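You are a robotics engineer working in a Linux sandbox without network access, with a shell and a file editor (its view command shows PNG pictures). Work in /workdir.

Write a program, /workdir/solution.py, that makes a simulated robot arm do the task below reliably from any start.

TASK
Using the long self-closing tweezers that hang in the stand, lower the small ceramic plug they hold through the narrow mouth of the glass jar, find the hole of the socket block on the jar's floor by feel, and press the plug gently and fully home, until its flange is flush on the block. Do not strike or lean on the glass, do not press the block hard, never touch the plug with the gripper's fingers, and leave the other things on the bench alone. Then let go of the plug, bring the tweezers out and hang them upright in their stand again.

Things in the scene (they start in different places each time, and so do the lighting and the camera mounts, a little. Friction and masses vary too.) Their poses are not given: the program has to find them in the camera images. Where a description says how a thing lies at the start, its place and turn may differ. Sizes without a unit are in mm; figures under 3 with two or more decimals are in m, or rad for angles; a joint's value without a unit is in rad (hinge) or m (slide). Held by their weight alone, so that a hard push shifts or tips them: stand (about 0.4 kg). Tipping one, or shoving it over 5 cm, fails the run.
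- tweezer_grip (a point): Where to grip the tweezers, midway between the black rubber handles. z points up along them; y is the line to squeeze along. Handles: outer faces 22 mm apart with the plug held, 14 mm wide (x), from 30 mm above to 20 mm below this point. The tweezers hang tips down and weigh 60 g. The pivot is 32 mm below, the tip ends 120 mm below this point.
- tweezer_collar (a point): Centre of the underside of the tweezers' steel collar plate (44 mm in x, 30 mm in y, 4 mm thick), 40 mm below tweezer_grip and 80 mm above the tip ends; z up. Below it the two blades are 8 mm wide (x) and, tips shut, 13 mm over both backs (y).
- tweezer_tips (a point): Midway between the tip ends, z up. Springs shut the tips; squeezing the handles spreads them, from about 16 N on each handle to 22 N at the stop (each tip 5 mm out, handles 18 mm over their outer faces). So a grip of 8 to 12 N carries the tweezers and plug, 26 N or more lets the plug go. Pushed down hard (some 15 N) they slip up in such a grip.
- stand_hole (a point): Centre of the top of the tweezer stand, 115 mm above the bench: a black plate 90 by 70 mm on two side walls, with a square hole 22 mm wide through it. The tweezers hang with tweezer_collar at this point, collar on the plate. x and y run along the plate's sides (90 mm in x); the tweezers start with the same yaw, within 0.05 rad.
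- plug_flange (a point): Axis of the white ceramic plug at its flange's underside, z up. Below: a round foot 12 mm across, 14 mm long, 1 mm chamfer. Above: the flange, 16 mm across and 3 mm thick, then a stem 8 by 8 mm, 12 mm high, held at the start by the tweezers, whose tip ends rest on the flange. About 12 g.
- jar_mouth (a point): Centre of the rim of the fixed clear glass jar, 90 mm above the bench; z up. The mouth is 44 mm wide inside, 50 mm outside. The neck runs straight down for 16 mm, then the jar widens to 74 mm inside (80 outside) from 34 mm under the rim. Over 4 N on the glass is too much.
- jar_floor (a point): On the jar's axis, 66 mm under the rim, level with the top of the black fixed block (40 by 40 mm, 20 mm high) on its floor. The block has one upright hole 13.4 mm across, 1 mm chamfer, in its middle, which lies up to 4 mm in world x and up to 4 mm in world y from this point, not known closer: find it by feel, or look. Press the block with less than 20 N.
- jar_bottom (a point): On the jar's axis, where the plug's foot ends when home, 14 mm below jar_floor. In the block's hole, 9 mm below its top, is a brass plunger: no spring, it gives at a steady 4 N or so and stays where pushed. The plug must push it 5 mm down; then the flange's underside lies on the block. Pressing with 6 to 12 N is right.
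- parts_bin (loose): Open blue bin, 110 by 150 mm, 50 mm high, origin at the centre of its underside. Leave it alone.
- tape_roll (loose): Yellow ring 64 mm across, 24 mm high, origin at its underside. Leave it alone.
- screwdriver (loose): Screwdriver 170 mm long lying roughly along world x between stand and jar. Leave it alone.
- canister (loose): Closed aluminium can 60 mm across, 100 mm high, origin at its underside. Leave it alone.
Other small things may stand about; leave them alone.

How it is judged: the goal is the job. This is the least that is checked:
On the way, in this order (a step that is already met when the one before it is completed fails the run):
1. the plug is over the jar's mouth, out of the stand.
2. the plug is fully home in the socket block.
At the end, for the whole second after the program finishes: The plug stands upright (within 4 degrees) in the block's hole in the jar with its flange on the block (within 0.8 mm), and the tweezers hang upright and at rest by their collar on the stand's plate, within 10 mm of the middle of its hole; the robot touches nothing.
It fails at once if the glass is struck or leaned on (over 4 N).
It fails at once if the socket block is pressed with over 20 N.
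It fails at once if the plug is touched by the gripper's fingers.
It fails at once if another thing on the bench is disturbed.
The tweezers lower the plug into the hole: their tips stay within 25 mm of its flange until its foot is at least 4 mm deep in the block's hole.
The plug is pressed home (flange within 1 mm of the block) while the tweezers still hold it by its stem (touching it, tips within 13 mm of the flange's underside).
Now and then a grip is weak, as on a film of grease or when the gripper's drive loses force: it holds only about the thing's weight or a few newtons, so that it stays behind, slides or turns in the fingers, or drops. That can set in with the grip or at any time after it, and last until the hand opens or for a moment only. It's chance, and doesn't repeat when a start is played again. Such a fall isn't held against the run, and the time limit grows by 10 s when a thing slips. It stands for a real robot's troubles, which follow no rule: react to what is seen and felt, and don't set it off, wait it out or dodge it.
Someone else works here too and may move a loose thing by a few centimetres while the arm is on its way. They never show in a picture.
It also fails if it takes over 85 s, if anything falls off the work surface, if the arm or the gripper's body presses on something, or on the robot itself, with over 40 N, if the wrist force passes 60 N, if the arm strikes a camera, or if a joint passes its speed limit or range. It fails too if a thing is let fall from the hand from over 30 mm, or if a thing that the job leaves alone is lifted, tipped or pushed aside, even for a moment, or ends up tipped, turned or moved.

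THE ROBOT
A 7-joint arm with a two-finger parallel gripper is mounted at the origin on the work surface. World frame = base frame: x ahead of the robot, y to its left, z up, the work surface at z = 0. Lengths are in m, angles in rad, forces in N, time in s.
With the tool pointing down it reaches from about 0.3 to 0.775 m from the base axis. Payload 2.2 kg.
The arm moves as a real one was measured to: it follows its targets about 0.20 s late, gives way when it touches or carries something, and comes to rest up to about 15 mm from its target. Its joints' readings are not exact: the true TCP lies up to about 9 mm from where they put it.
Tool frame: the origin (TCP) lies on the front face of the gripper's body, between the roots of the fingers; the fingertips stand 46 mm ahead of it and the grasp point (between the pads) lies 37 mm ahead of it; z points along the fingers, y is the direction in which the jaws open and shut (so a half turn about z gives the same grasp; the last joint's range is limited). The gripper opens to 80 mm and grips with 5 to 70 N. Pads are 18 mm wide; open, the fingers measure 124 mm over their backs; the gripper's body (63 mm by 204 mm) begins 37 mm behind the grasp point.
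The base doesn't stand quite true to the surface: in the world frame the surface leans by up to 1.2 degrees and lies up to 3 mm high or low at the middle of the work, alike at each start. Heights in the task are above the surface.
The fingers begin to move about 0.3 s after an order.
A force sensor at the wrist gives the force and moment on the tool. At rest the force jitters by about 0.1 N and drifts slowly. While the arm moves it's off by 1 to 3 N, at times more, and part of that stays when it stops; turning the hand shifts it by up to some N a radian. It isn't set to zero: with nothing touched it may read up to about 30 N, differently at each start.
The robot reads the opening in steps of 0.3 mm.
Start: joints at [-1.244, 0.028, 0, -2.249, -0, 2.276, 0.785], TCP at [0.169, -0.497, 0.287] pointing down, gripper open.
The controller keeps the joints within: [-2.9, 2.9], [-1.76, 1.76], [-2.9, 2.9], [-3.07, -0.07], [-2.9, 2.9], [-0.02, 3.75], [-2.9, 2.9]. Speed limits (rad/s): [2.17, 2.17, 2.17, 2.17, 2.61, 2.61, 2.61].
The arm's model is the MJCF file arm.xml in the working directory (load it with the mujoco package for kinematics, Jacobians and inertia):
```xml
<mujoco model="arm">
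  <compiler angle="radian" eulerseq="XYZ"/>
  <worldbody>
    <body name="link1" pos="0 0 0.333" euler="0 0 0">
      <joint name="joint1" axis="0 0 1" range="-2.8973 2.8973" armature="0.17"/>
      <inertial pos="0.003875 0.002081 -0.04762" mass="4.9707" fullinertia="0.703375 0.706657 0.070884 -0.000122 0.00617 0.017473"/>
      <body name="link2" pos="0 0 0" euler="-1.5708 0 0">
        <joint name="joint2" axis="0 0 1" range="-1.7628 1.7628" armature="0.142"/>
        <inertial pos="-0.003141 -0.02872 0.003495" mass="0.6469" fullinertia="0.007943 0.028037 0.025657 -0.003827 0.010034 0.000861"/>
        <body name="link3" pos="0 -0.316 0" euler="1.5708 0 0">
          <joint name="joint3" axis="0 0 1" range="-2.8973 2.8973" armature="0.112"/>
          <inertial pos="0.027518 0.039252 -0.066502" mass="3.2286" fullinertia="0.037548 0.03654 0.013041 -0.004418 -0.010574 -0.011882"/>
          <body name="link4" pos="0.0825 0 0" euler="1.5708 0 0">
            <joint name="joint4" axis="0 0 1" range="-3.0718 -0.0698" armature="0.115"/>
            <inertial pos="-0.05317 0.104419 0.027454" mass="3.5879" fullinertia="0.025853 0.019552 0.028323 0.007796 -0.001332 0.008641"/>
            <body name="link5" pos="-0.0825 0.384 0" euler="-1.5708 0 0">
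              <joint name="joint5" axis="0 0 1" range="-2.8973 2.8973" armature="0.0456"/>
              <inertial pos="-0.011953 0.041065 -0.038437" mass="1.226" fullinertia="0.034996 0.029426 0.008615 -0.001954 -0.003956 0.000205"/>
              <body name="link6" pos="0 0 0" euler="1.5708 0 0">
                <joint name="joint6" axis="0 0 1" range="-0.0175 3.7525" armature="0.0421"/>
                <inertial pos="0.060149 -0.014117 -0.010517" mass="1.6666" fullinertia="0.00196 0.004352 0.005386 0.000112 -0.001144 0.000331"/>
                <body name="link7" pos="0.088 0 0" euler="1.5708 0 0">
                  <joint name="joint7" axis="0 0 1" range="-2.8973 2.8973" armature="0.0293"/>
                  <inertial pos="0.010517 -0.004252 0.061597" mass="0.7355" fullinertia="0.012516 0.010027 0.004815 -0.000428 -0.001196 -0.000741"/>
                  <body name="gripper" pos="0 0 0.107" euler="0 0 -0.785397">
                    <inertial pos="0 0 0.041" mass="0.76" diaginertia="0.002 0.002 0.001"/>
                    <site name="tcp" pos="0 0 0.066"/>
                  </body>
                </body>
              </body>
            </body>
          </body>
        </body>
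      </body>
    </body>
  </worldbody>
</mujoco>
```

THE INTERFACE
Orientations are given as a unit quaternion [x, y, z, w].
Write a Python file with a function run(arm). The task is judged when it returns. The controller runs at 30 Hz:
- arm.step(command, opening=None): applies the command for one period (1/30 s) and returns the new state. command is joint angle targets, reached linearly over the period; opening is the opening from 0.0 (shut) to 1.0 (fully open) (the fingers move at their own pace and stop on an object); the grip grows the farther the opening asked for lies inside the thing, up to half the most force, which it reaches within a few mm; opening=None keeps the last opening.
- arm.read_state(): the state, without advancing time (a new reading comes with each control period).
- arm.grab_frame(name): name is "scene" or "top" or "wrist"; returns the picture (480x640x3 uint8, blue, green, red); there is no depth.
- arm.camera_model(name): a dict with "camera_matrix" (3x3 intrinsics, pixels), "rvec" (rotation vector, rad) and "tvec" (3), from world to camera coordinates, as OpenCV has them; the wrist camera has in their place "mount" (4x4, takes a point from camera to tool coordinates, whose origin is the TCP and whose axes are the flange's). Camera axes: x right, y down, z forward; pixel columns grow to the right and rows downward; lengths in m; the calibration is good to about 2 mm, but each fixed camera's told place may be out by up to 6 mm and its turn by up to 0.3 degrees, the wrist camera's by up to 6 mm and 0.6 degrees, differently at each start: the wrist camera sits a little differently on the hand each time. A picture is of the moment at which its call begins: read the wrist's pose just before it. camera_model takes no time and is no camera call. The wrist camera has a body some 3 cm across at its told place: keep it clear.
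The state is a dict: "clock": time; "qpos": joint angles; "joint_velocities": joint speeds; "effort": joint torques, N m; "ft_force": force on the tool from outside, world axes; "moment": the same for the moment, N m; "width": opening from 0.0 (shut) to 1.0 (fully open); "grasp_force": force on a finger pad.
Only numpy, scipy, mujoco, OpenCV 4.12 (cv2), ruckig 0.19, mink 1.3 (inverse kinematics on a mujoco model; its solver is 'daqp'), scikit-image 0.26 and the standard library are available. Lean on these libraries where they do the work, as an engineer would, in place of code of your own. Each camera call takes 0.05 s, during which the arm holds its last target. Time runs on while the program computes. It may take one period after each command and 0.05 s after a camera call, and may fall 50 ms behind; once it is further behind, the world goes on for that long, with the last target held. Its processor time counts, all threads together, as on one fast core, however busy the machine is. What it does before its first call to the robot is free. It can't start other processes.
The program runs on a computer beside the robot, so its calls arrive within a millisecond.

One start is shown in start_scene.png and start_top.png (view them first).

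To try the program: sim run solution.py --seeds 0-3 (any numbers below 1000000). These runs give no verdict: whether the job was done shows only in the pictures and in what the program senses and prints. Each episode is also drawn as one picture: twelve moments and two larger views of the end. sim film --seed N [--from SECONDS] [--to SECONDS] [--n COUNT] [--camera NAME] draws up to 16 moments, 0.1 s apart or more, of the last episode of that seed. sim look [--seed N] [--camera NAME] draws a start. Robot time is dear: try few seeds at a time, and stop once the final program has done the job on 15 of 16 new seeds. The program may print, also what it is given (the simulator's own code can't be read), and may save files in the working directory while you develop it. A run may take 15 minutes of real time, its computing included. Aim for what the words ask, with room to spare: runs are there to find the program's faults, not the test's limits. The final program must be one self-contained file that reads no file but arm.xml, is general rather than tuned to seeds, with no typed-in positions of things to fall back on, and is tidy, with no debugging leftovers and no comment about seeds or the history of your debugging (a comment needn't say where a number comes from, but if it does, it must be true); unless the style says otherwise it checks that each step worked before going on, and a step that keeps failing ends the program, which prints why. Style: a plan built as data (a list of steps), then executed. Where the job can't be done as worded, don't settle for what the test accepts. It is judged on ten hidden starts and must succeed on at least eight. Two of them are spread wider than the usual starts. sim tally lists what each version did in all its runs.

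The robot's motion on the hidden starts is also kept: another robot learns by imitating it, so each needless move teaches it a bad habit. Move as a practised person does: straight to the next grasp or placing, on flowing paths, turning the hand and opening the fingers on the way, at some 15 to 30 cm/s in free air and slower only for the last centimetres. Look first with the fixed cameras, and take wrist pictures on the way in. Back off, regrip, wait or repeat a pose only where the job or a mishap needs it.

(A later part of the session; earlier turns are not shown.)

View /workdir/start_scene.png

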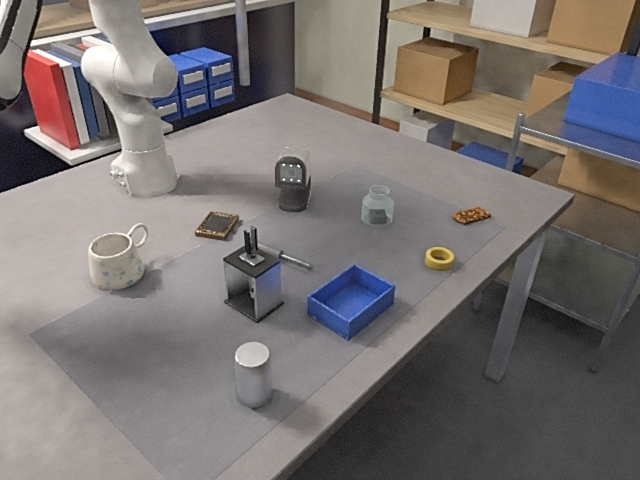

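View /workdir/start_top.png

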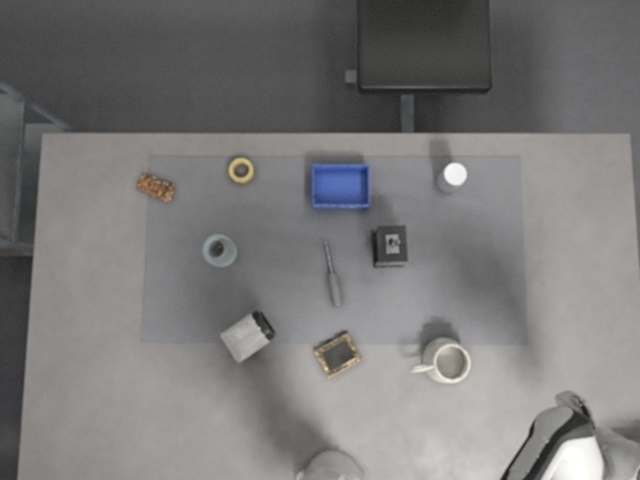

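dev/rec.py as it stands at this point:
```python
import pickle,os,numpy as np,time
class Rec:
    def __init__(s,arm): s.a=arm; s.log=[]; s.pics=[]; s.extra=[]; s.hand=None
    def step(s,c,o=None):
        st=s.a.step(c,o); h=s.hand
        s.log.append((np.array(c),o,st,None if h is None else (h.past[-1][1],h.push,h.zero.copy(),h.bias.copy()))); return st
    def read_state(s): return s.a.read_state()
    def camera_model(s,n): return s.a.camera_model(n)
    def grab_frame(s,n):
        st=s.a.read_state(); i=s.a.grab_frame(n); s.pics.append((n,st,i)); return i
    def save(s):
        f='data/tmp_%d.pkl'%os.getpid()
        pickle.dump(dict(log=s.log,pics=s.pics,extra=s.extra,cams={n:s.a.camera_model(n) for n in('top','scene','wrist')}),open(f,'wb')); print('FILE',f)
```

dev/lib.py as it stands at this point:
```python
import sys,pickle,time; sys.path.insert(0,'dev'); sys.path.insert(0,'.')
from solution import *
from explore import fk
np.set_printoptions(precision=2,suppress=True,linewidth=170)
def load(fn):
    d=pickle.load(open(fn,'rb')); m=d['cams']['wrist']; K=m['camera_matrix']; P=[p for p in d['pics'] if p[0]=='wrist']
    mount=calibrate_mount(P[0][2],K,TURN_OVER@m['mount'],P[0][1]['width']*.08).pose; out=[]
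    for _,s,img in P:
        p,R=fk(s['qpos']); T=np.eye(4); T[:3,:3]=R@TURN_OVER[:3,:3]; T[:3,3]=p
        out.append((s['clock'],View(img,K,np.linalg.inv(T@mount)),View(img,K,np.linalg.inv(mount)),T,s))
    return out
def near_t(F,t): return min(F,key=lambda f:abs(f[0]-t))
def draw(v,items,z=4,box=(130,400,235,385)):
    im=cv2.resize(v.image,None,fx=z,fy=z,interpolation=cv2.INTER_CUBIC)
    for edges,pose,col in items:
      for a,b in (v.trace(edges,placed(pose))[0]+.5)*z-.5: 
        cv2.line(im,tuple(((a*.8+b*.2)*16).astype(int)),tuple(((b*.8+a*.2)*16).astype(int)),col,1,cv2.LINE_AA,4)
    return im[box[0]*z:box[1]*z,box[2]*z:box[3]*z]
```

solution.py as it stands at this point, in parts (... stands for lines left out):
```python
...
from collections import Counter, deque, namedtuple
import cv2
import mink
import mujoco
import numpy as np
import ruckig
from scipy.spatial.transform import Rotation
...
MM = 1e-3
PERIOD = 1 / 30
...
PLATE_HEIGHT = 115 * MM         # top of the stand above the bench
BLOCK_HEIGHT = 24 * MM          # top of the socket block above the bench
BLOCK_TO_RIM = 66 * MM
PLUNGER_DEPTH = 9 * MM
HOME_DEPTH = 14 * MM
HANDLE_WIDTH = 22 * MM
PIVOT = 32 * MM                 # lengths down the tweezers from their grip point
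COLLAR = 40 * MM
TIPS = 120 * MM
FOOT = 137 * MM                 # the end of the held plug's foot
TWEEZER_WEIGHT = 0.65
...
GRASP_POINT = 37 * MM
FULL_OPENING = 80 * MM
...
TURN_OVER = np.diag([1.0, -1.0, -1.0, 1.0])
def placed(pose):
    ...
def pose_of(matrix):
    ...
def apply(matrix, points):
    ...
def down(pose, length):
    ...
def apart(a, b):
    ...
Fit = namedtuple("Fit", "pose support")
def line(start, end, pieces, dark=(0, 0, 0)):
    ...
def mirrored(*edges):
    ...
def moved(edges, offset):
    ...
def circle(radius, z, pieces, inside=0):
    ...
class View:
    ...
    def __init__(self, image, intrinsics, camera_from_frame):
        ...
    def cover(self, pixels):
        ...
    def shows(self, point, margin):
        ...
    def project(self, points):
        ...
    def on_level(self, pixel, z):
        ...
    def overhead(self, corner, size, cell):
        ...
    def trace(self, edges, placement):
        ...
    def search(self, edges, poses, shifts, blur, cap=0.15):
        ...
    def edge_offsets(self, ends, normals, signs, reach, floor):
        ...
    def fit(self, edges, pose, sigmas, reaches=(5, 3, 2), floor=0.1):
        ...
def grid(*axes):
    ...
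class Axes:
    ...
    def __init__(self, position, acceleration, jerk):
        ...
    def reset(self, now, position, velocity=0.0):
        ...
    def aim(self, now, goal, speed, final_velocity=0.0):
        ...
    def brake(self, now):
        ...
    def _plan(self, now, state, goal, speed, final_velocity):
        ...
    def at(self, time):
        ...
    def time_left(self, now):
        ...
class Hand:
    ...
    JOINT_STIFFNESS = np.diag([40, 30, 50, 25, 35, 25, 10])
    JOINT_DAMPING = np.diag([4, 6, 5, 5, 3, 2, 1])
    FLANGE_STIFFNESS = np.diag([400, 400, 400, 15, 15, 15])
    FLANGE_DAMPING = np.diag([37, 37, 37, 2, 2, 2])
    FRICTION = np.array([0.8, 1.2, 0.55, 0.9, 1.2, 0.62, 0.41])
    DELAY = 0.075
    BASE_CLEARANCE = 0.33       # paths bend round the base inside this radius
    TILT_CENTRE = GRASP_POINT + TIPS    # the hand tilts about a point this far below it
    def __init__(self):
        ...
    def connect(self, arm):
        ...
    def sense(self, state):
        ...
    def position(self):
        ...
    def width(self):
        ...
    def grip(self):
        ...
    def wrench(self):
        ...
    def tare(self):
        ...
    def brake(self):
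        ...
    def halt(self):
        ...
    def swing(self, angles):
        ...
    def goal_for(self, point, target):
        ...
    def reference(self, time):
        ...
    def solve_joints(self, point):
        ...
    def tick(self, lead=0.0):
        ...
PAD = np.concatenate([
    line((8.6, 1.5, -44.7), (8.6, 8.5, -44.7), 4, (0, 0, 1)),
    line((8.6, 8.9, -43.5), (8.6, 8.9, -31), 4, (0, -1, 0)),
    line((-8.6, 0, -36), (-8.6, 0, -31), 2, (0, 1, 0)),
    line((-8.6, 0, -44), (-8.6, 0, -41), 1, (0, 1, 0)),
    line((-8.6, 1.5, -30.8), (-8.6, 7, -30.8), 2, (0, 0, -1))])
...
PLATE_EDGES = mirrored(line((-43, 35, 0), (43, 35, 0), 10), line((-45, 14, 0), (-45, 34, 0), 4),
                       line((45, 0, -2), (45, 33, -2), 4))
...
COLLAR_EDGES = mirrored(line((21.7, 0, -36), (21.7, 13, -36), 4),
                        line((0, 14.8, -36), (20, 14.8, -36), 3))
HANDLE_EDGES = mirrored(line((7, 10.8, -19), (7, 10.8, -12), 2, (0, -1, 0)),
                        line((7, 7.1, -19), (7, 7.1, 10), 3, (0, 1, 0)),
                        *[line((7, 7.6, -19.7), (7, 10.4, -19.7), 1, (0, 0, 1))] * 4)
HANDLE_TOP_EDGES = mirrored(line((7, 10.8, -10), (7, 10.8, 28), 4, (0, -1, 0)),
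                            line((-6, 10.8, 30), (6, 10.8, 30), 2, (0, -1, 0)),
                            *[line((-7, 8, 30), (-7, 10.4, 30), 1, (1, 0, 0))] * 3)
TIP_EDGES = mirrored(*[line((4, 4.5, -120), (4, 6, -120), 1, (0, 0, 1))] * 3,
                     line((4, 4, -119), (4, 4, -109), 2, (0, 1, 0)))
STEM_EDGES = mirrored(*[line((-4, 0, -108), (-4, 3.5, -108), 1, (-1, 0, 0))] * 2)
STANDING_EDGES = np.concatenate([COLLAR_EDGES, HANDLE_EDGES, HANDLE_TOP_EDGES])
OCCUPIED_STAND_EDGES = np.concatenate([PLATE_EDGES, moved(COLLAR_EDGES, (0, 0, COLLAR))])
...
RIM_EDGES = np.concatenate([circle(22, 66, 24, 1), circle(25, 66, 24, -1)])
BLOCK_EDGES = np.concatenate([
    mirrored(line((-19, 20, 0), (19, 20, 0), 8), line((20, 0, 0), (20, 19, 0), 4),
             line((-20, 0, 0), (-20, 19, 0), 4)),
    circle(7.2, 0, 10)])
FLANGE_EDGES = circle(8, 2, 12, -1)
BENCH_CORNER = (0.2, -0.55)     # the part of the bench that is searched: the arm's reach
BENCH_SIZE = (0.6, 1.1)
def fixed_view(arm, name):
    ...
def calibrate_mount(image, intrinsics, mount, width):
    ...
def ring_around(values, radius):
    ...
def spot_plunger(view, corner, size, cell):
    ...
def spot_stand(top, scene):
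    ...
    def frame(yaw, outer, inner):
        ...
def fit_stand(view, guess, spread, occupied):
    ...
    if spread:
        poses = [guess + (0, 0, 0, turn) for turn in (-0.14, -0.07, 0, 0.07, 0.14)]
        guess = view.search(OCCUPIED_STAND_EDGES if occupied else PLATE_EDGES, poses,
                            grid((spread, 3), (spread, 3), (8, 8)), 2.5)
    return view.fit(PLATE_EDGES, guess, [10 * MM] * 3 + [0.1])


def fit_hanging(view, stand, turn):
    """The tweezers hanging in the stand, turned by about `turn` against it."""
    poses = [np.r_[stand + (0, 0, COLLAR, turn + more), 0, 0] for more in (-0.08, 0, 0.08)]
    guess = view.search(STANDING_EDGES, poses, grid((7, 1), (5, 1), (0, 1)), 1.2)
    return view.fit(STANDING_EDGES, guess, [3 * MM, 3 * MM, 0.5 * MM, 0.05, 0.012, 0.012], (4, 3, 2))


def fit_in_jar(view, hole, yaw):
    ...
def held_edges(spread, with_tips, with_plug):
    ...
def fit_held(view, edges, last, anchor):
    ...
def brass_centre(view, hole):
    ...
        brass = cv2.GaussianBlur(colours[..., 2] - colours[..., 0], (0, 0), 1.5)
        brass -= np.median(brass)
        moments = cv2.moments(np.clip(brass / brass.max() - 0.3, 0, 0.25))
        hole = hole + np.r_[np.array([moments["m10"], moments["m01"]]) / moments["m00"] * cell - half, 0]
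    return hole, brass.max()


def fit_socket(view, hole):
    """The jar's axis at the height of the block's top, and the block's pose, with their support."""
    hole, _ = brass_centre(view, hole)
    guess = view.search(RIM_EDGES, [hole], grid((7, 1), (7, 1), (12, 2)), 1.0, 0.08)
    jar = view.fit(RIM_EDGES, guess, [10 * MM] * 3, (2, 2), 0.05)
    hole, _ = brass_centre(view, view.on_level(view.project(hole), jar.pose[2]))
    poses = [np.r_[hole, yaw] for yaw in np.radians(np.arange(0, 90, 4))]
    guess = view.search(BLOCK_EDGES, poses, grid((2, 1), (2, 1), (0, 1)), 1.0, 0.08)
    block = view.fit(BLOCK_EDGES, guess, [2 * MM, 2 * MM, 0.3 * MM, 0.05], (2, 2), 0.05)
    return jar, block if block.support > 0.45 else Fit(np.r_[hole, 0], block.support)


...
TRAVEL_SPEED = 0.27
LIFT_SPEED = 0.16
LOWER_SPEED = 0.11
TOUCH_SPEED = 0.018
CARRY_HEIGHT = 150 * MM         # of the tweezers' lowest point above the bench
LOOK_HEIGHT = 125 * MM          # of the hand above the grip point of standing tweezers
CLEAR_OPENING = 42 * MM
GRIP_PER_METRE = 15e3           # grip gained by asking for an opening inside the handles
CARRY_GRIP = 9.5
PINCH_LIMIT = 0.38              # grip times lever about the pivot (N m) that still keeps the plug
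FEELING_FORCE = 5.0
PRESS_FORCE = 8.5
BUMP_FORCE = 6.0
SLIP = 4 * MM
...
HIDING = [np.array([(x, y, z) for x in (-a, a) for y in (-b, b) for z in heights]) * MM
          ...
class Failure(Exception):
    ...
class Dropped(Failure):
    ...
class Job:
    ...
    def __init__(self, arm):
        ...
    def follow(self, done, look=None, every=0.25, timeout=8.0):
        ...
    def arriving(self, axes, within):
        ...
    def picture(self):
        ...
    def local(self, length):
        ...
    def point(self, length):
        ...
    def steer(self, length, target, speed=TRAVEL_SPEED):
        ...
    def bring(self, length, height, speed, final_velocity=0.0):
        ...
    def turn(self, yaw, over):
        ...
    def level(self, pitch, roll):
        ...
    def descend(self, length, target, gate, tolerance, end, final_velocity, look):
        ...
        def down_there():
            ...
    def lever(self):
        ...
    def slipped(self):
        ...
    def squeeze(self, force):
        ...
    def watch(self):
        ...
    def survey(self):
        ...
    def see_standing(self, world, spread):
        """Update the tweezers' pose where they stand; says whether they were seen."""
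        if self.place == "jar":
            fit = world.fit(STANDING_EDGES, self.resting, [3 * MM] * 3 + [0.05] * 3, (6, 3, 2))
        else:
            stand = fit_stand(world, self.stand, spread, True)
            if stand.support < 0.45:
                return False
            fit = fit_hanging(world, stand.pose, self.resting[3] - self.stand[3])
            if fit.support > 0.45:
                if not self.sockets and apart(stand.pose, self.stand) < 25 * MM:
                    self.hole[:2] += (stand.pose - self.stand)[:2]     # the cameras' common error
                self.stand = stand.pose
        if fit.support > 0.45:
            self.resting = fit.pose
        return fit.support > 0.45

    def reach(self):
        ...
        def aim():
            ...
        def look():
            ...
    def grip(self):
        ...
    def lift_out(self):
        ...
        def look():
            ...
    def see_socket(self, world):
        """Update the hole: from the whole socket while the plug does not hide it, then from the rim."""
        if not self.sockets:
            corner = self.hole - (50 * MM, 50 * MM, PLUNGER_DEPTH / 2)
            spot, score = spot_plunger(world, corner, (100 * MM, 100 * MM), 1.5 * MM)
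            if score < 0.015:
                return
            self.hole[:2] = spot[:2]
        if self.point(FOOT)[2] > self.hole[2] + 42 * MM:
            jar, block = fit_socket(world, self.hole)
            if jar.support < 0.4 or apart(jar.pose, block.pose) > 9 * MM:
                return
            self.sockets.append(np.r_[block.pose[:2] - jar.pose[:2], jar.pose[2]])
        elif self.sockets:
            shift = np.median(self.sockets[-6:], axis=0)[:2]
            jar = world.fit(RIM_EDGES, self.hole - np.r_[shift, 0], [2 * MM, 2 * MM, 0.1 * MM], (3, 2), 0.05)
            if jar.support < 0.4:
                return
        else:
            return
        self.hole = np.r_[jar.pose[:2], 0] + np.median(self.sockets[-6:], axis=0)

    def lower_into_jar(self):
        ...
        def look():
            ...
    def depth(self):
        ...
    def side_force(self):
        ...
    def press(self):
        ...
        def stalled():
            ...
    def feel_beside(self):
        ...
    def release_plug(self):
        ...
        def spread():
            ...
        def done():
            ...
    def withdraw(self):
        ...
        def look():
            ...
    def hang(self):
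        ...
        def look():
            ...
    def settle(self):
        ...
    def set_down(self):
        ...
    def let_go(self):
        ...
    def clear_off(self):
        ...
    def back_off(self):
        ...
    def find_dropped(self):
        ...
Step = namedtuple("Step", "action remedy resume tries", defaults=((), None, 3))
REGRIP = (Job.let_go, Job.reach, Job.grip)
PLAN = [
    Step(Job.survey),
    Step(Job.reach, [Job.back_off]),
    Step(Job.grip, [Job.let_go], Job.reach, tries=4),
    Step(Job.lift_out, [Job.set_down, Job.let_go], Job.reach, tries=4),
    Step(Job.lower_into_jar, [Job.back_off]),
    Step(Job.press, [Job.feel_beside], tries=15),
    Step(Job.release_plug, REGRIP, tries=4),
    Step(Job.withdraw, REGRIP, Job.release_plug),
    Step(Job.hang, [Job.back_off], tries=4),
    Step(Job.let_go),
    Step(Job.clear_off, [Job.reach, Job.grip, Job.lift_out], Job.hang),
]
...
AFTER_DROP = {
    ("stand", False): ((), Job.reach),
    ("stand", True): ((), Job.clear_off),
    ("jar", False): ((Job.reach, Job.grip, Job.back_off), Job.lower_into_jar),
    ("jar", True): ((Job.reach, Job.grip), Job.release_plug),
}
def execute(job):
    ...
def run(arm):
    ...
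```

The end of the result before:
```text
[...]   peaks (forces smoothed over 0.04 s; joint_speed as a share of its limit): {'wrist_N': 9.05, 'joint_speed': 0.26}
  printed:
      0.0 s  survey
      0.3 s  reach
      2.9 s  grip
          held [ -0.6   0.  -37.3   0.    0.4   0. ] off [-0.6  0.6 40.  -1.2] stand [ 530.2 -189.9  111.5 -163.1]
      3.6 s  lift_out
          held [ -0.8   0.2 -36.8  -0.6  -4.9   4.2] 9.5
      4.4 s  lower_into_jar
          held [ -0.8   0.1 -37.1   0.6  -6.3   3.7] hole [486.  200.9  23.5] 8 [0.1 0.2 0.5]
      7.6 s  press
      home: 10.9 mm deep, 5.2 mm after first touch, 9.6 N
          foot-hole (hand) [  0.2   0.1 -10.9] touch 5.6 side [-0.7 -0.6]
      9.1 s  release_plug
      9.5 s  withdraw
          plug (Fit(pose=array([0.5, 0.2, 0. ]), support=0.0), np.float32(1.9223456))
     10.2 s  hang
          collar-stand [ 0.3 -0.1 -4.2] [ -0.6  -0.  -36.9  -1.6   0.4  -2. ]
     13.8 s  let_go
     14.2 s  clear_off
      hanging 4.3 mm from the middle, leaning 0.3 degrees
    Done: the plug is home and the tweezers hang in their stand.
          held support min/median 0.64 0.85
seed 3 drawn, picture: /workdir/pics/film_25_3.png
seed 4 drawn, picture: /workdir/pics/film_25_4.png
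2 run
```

```bash
cd /workdir; rm -f data/tmp*; python - <<'E'
s=open('dev/rec.py').read()
s=s.replace("        pickle.dump(dict(log=s.log,pics=s.pics,","        os.makedirs('data/p',exist_ok=True); tag='%d_%d'%(os.getpid(),time.time()); P=[]\n        for k,(n,st,i) in enumerate(s.pics): g='data/p/%s_%d.npy'%(tag,k); np.save(g,i); P.append((n,st,g))\n        pickle.dump(dict(log=s.log,pics=P,")
open('dev/rec.py','w').write(s)
s=open('dev/lib.py').read()
s=s.replace("P=[p for p in d['pics'] if p[0]=='wrist']","P=[(p[0],p[1],np.load(p[2]) if isinstance(p[2],str) else p[2]) for p in d['pics'] if p[0]=='wrist']")
s+='''
def extras(fn,names,t0=0,t1=99):
    for t,n,r,g in pickle.load(open(fn,'rb'))['extra']:
        if n in names and t0<=t<=t1:
            print('%.2f'%t,n,*( [r[0]*1e3,round(float(r[1]),2),round(g,1)] if n!='fit_socket' else [r[0][0]*1e3,round(r[0][1],2),r[1][0]*1e3,round(r[1][1],2)]))
'''
open('dev/lib.py','w').write(s)
E
df -h . | tail -1; python - <<'E'
import sys; sys.path.insert(0,'dev')
from lib import *
extras('data/r_4.pkl',('fit_stand','fit_hanging','fit_socket'))
ex=pickle.load(open('data/r_4.pkl','rb'))['extra']; F=load('data/r_4.pkl'); ims=[]
st=[e for e in ex if e[1]=='fit_stand']
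for e in [st[2],st[-6],st[-4],st[-2]]:
    f=near_t(F,e[0]-.06); ims.append(draw(f[1],[(PLATE_EDGES,e[2][0],(0,255,0))],2,(60,460,190,430)))
cv2.imwrite('m.png',np.hstack(ims))
E
sim film --seed 3 --from 5.4 --to 11 --n 8 --camera wrist
```

View /workdir/m.png

```text
/dev/vda        252G  2.7G   79G   4% /
1.99 fit_stand [ 529.57 -193.45  115.67 -163.52] 0.92 0.0
1.99 fit_hanging [ 528.62 -192.47  155.55 -168.89    6.99    7.82] 0.52 0.0
2.17 fit_stand [ 529.77 -191.32  112.29 -165.83] 0.82 0.0
2.17 fit_hanging [ 529.51 -190.83  152.33 -175.64   -2.32    8.84] 0.82 0.0
2.36 fit_stand [ 530.13 -190.93  112.03 -164.05] 0.9 0.0
2.36 fit_hanging [ 529.92 -190.24  151.97 -161.17   -0.86    0.85] 0.89 0.0
2.54 fit_stand [ 530.37 -190.59  111.77 -162.8 ] 0.9 0.0
2.54 fit_hanging [ 529.87 -189.86  151.68 -167.99   -0.68    0.49] 0.96 0.0
2.73 fit_stand [ 530.33 -190.25  111.62 -163.36] 0.88 0.0
2.73 fit_hanging [ 529.73 -189.55  151.56 -166.93    0.2     1.25] 1.0 0.0
2.91 fit_stand [ 530.23 -189.88  111.53 -163.1 ] 0.83 0.0
2.91 fit_hanging [ 529.66 -189.25  151.49 -164.29    0.63    0.94] 0.9 0.0
5.69 fit_socket [482.27 195.04  24.55] 0.96 [ 488.03  197.63   24.54 1274.43] 0.89
5.91 fit_socket [482.67 196.25  24.64] 0.94 [488.75 198.91  24.64   0.  ] 0.41
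6.12 fit_socket [483.03 196.92  24.67] 0.93 [ 488.61  199.68   24.65 1296.97] 0.85
6.31 fit_socket [482.94 197.28  23.27] 0.96 [ 488.37  200.31   23.25 1271.91] 0.81
6.49 fit_socket [482.73 197.42  23.3 ] 0.93 [ 487.98  200.26   23.27 1290.25] 0.88
6.67 fit_socket [482.41 197.57  23.69] 0.88 [ 487.67  200.77   23.68 1275.35] 0.81
6.86 fit_socket [481.96 197.9   23.08] 0.96 [ 487.22  200.74   23.07 1297.38] 0.77
7.04 fit_socket [481.6  198.02  23.76] 0.93 [ 486.95  201.06   23.76 1288.11] 0.74
11.72 fit_stand [ 532.02 -188.38  115.   -165.31] 0.85 16.2
11.94 fit_stand [ 536.51 -187.34  127.06 -158.14] 0.89 16.2
12.16 fit_stand [ 538.02 -188.97  135.26 -166.25] 0.46 16.2
12.34 fit_stand [ 538.4  -190.62  126.58 -163.56] 0.49 16.2
12.53 fit_stand [ 533.84 -189.05  130.22 -167.09] 0.63 16.2
12.71 fit_stand [ 534.13 -188.48  131.06 -164.86] 0.56 16.2
12.89 fit_stand [ 534.63 -187.64  133.64 -164.31] 0.51 16.2
14.99 fit_stand [ 530.48 -190.63  111.84 -163.39] 0.87 0.0
14.99 fit_hanging [ 534.66 -189.67  151.87 -163.5     1.83   -4.54] 0.86 0.0
picture: /workdir/pics/part_0_3.png
```

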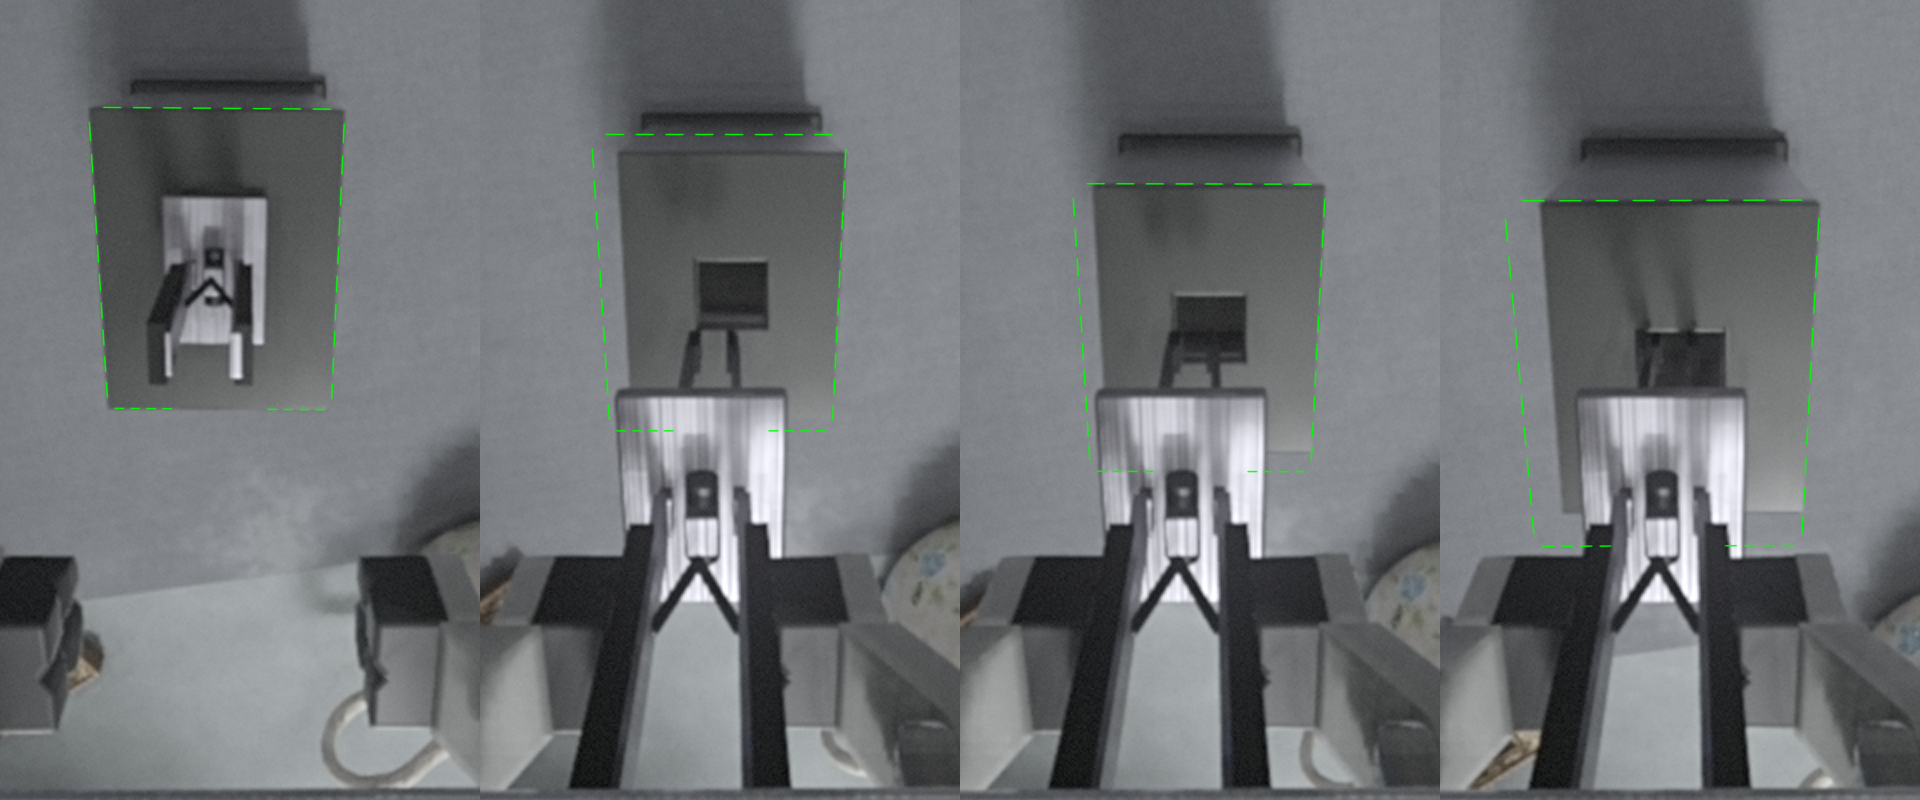

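View /workdir/pics/part_0_3.png

```bash
cd /workdir; python - <<'E'
import sys; sys.path.insert(0,'dev')
from lib import *
ims=[]
for fn,ts in (('r_1',(7,9.1)),('r_2',(6,8.6)),('r_4',(5,7.2))):
    F=load(f'data/{fn}.pkl')
    for t in ts:
        f=near_t(F,t); E=held_edges(0,True,True); g=f[2].fit(E,[-.001,0,-.037,0,0,0],[.003,.003,.003,.02,.05,.05],(4,3,2)); print(fn,g.pose*1e3,g.support)
        ims.append(draw(f[2],[(E,g.pose,(0,0,255))],6,(205,365,262,367)))
cv2.imwrite('m.png',np.vstack([np.hstack(ims[0::2]),np.hstack(ims[1::2])]))
E
```

View /workdir/m.png

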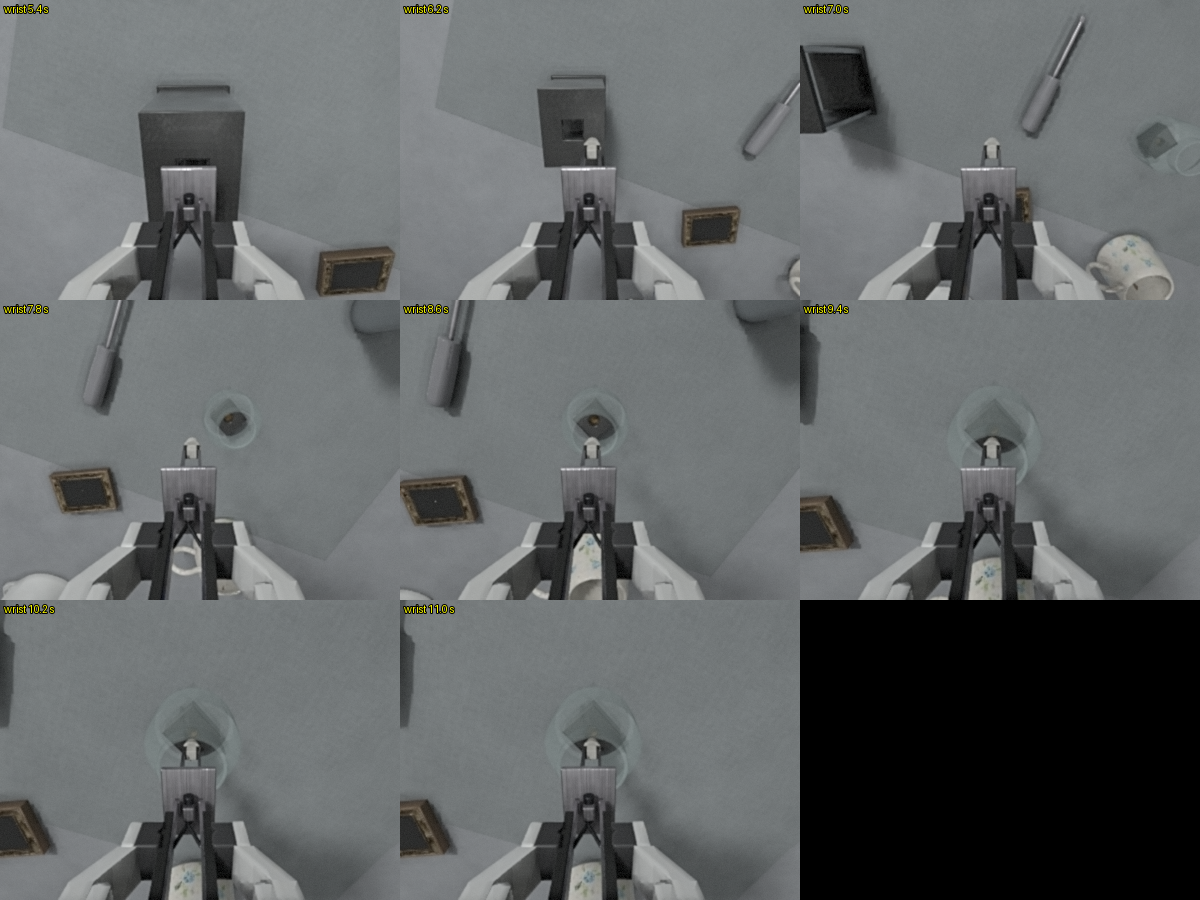

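```text
r_1 [ -2.25  -0.06 -37.65  -4.33 -18.55  11.44] 0.9298487198164073
r_1 [ -2.31  -0.02 -37.87  -5.6  -18.48  11.55] 0.9407170605523676
r_2 [ -0.88   0.06 -36.57  10.78  -4.02  -2.65] 0.8404575954861926
r_2 [ -0.66   0.01 -36.25   8.6   -3.28  -4.38] 0.8852819811639018
r_4 [ -1.59   0.2  -38.    -2.57  -8.88   5.99] 0.9488681712324597
r_4 [ -1.89   0.11 -38.66  -2.31  -9.59   7.38] 0.9397569945837937
```

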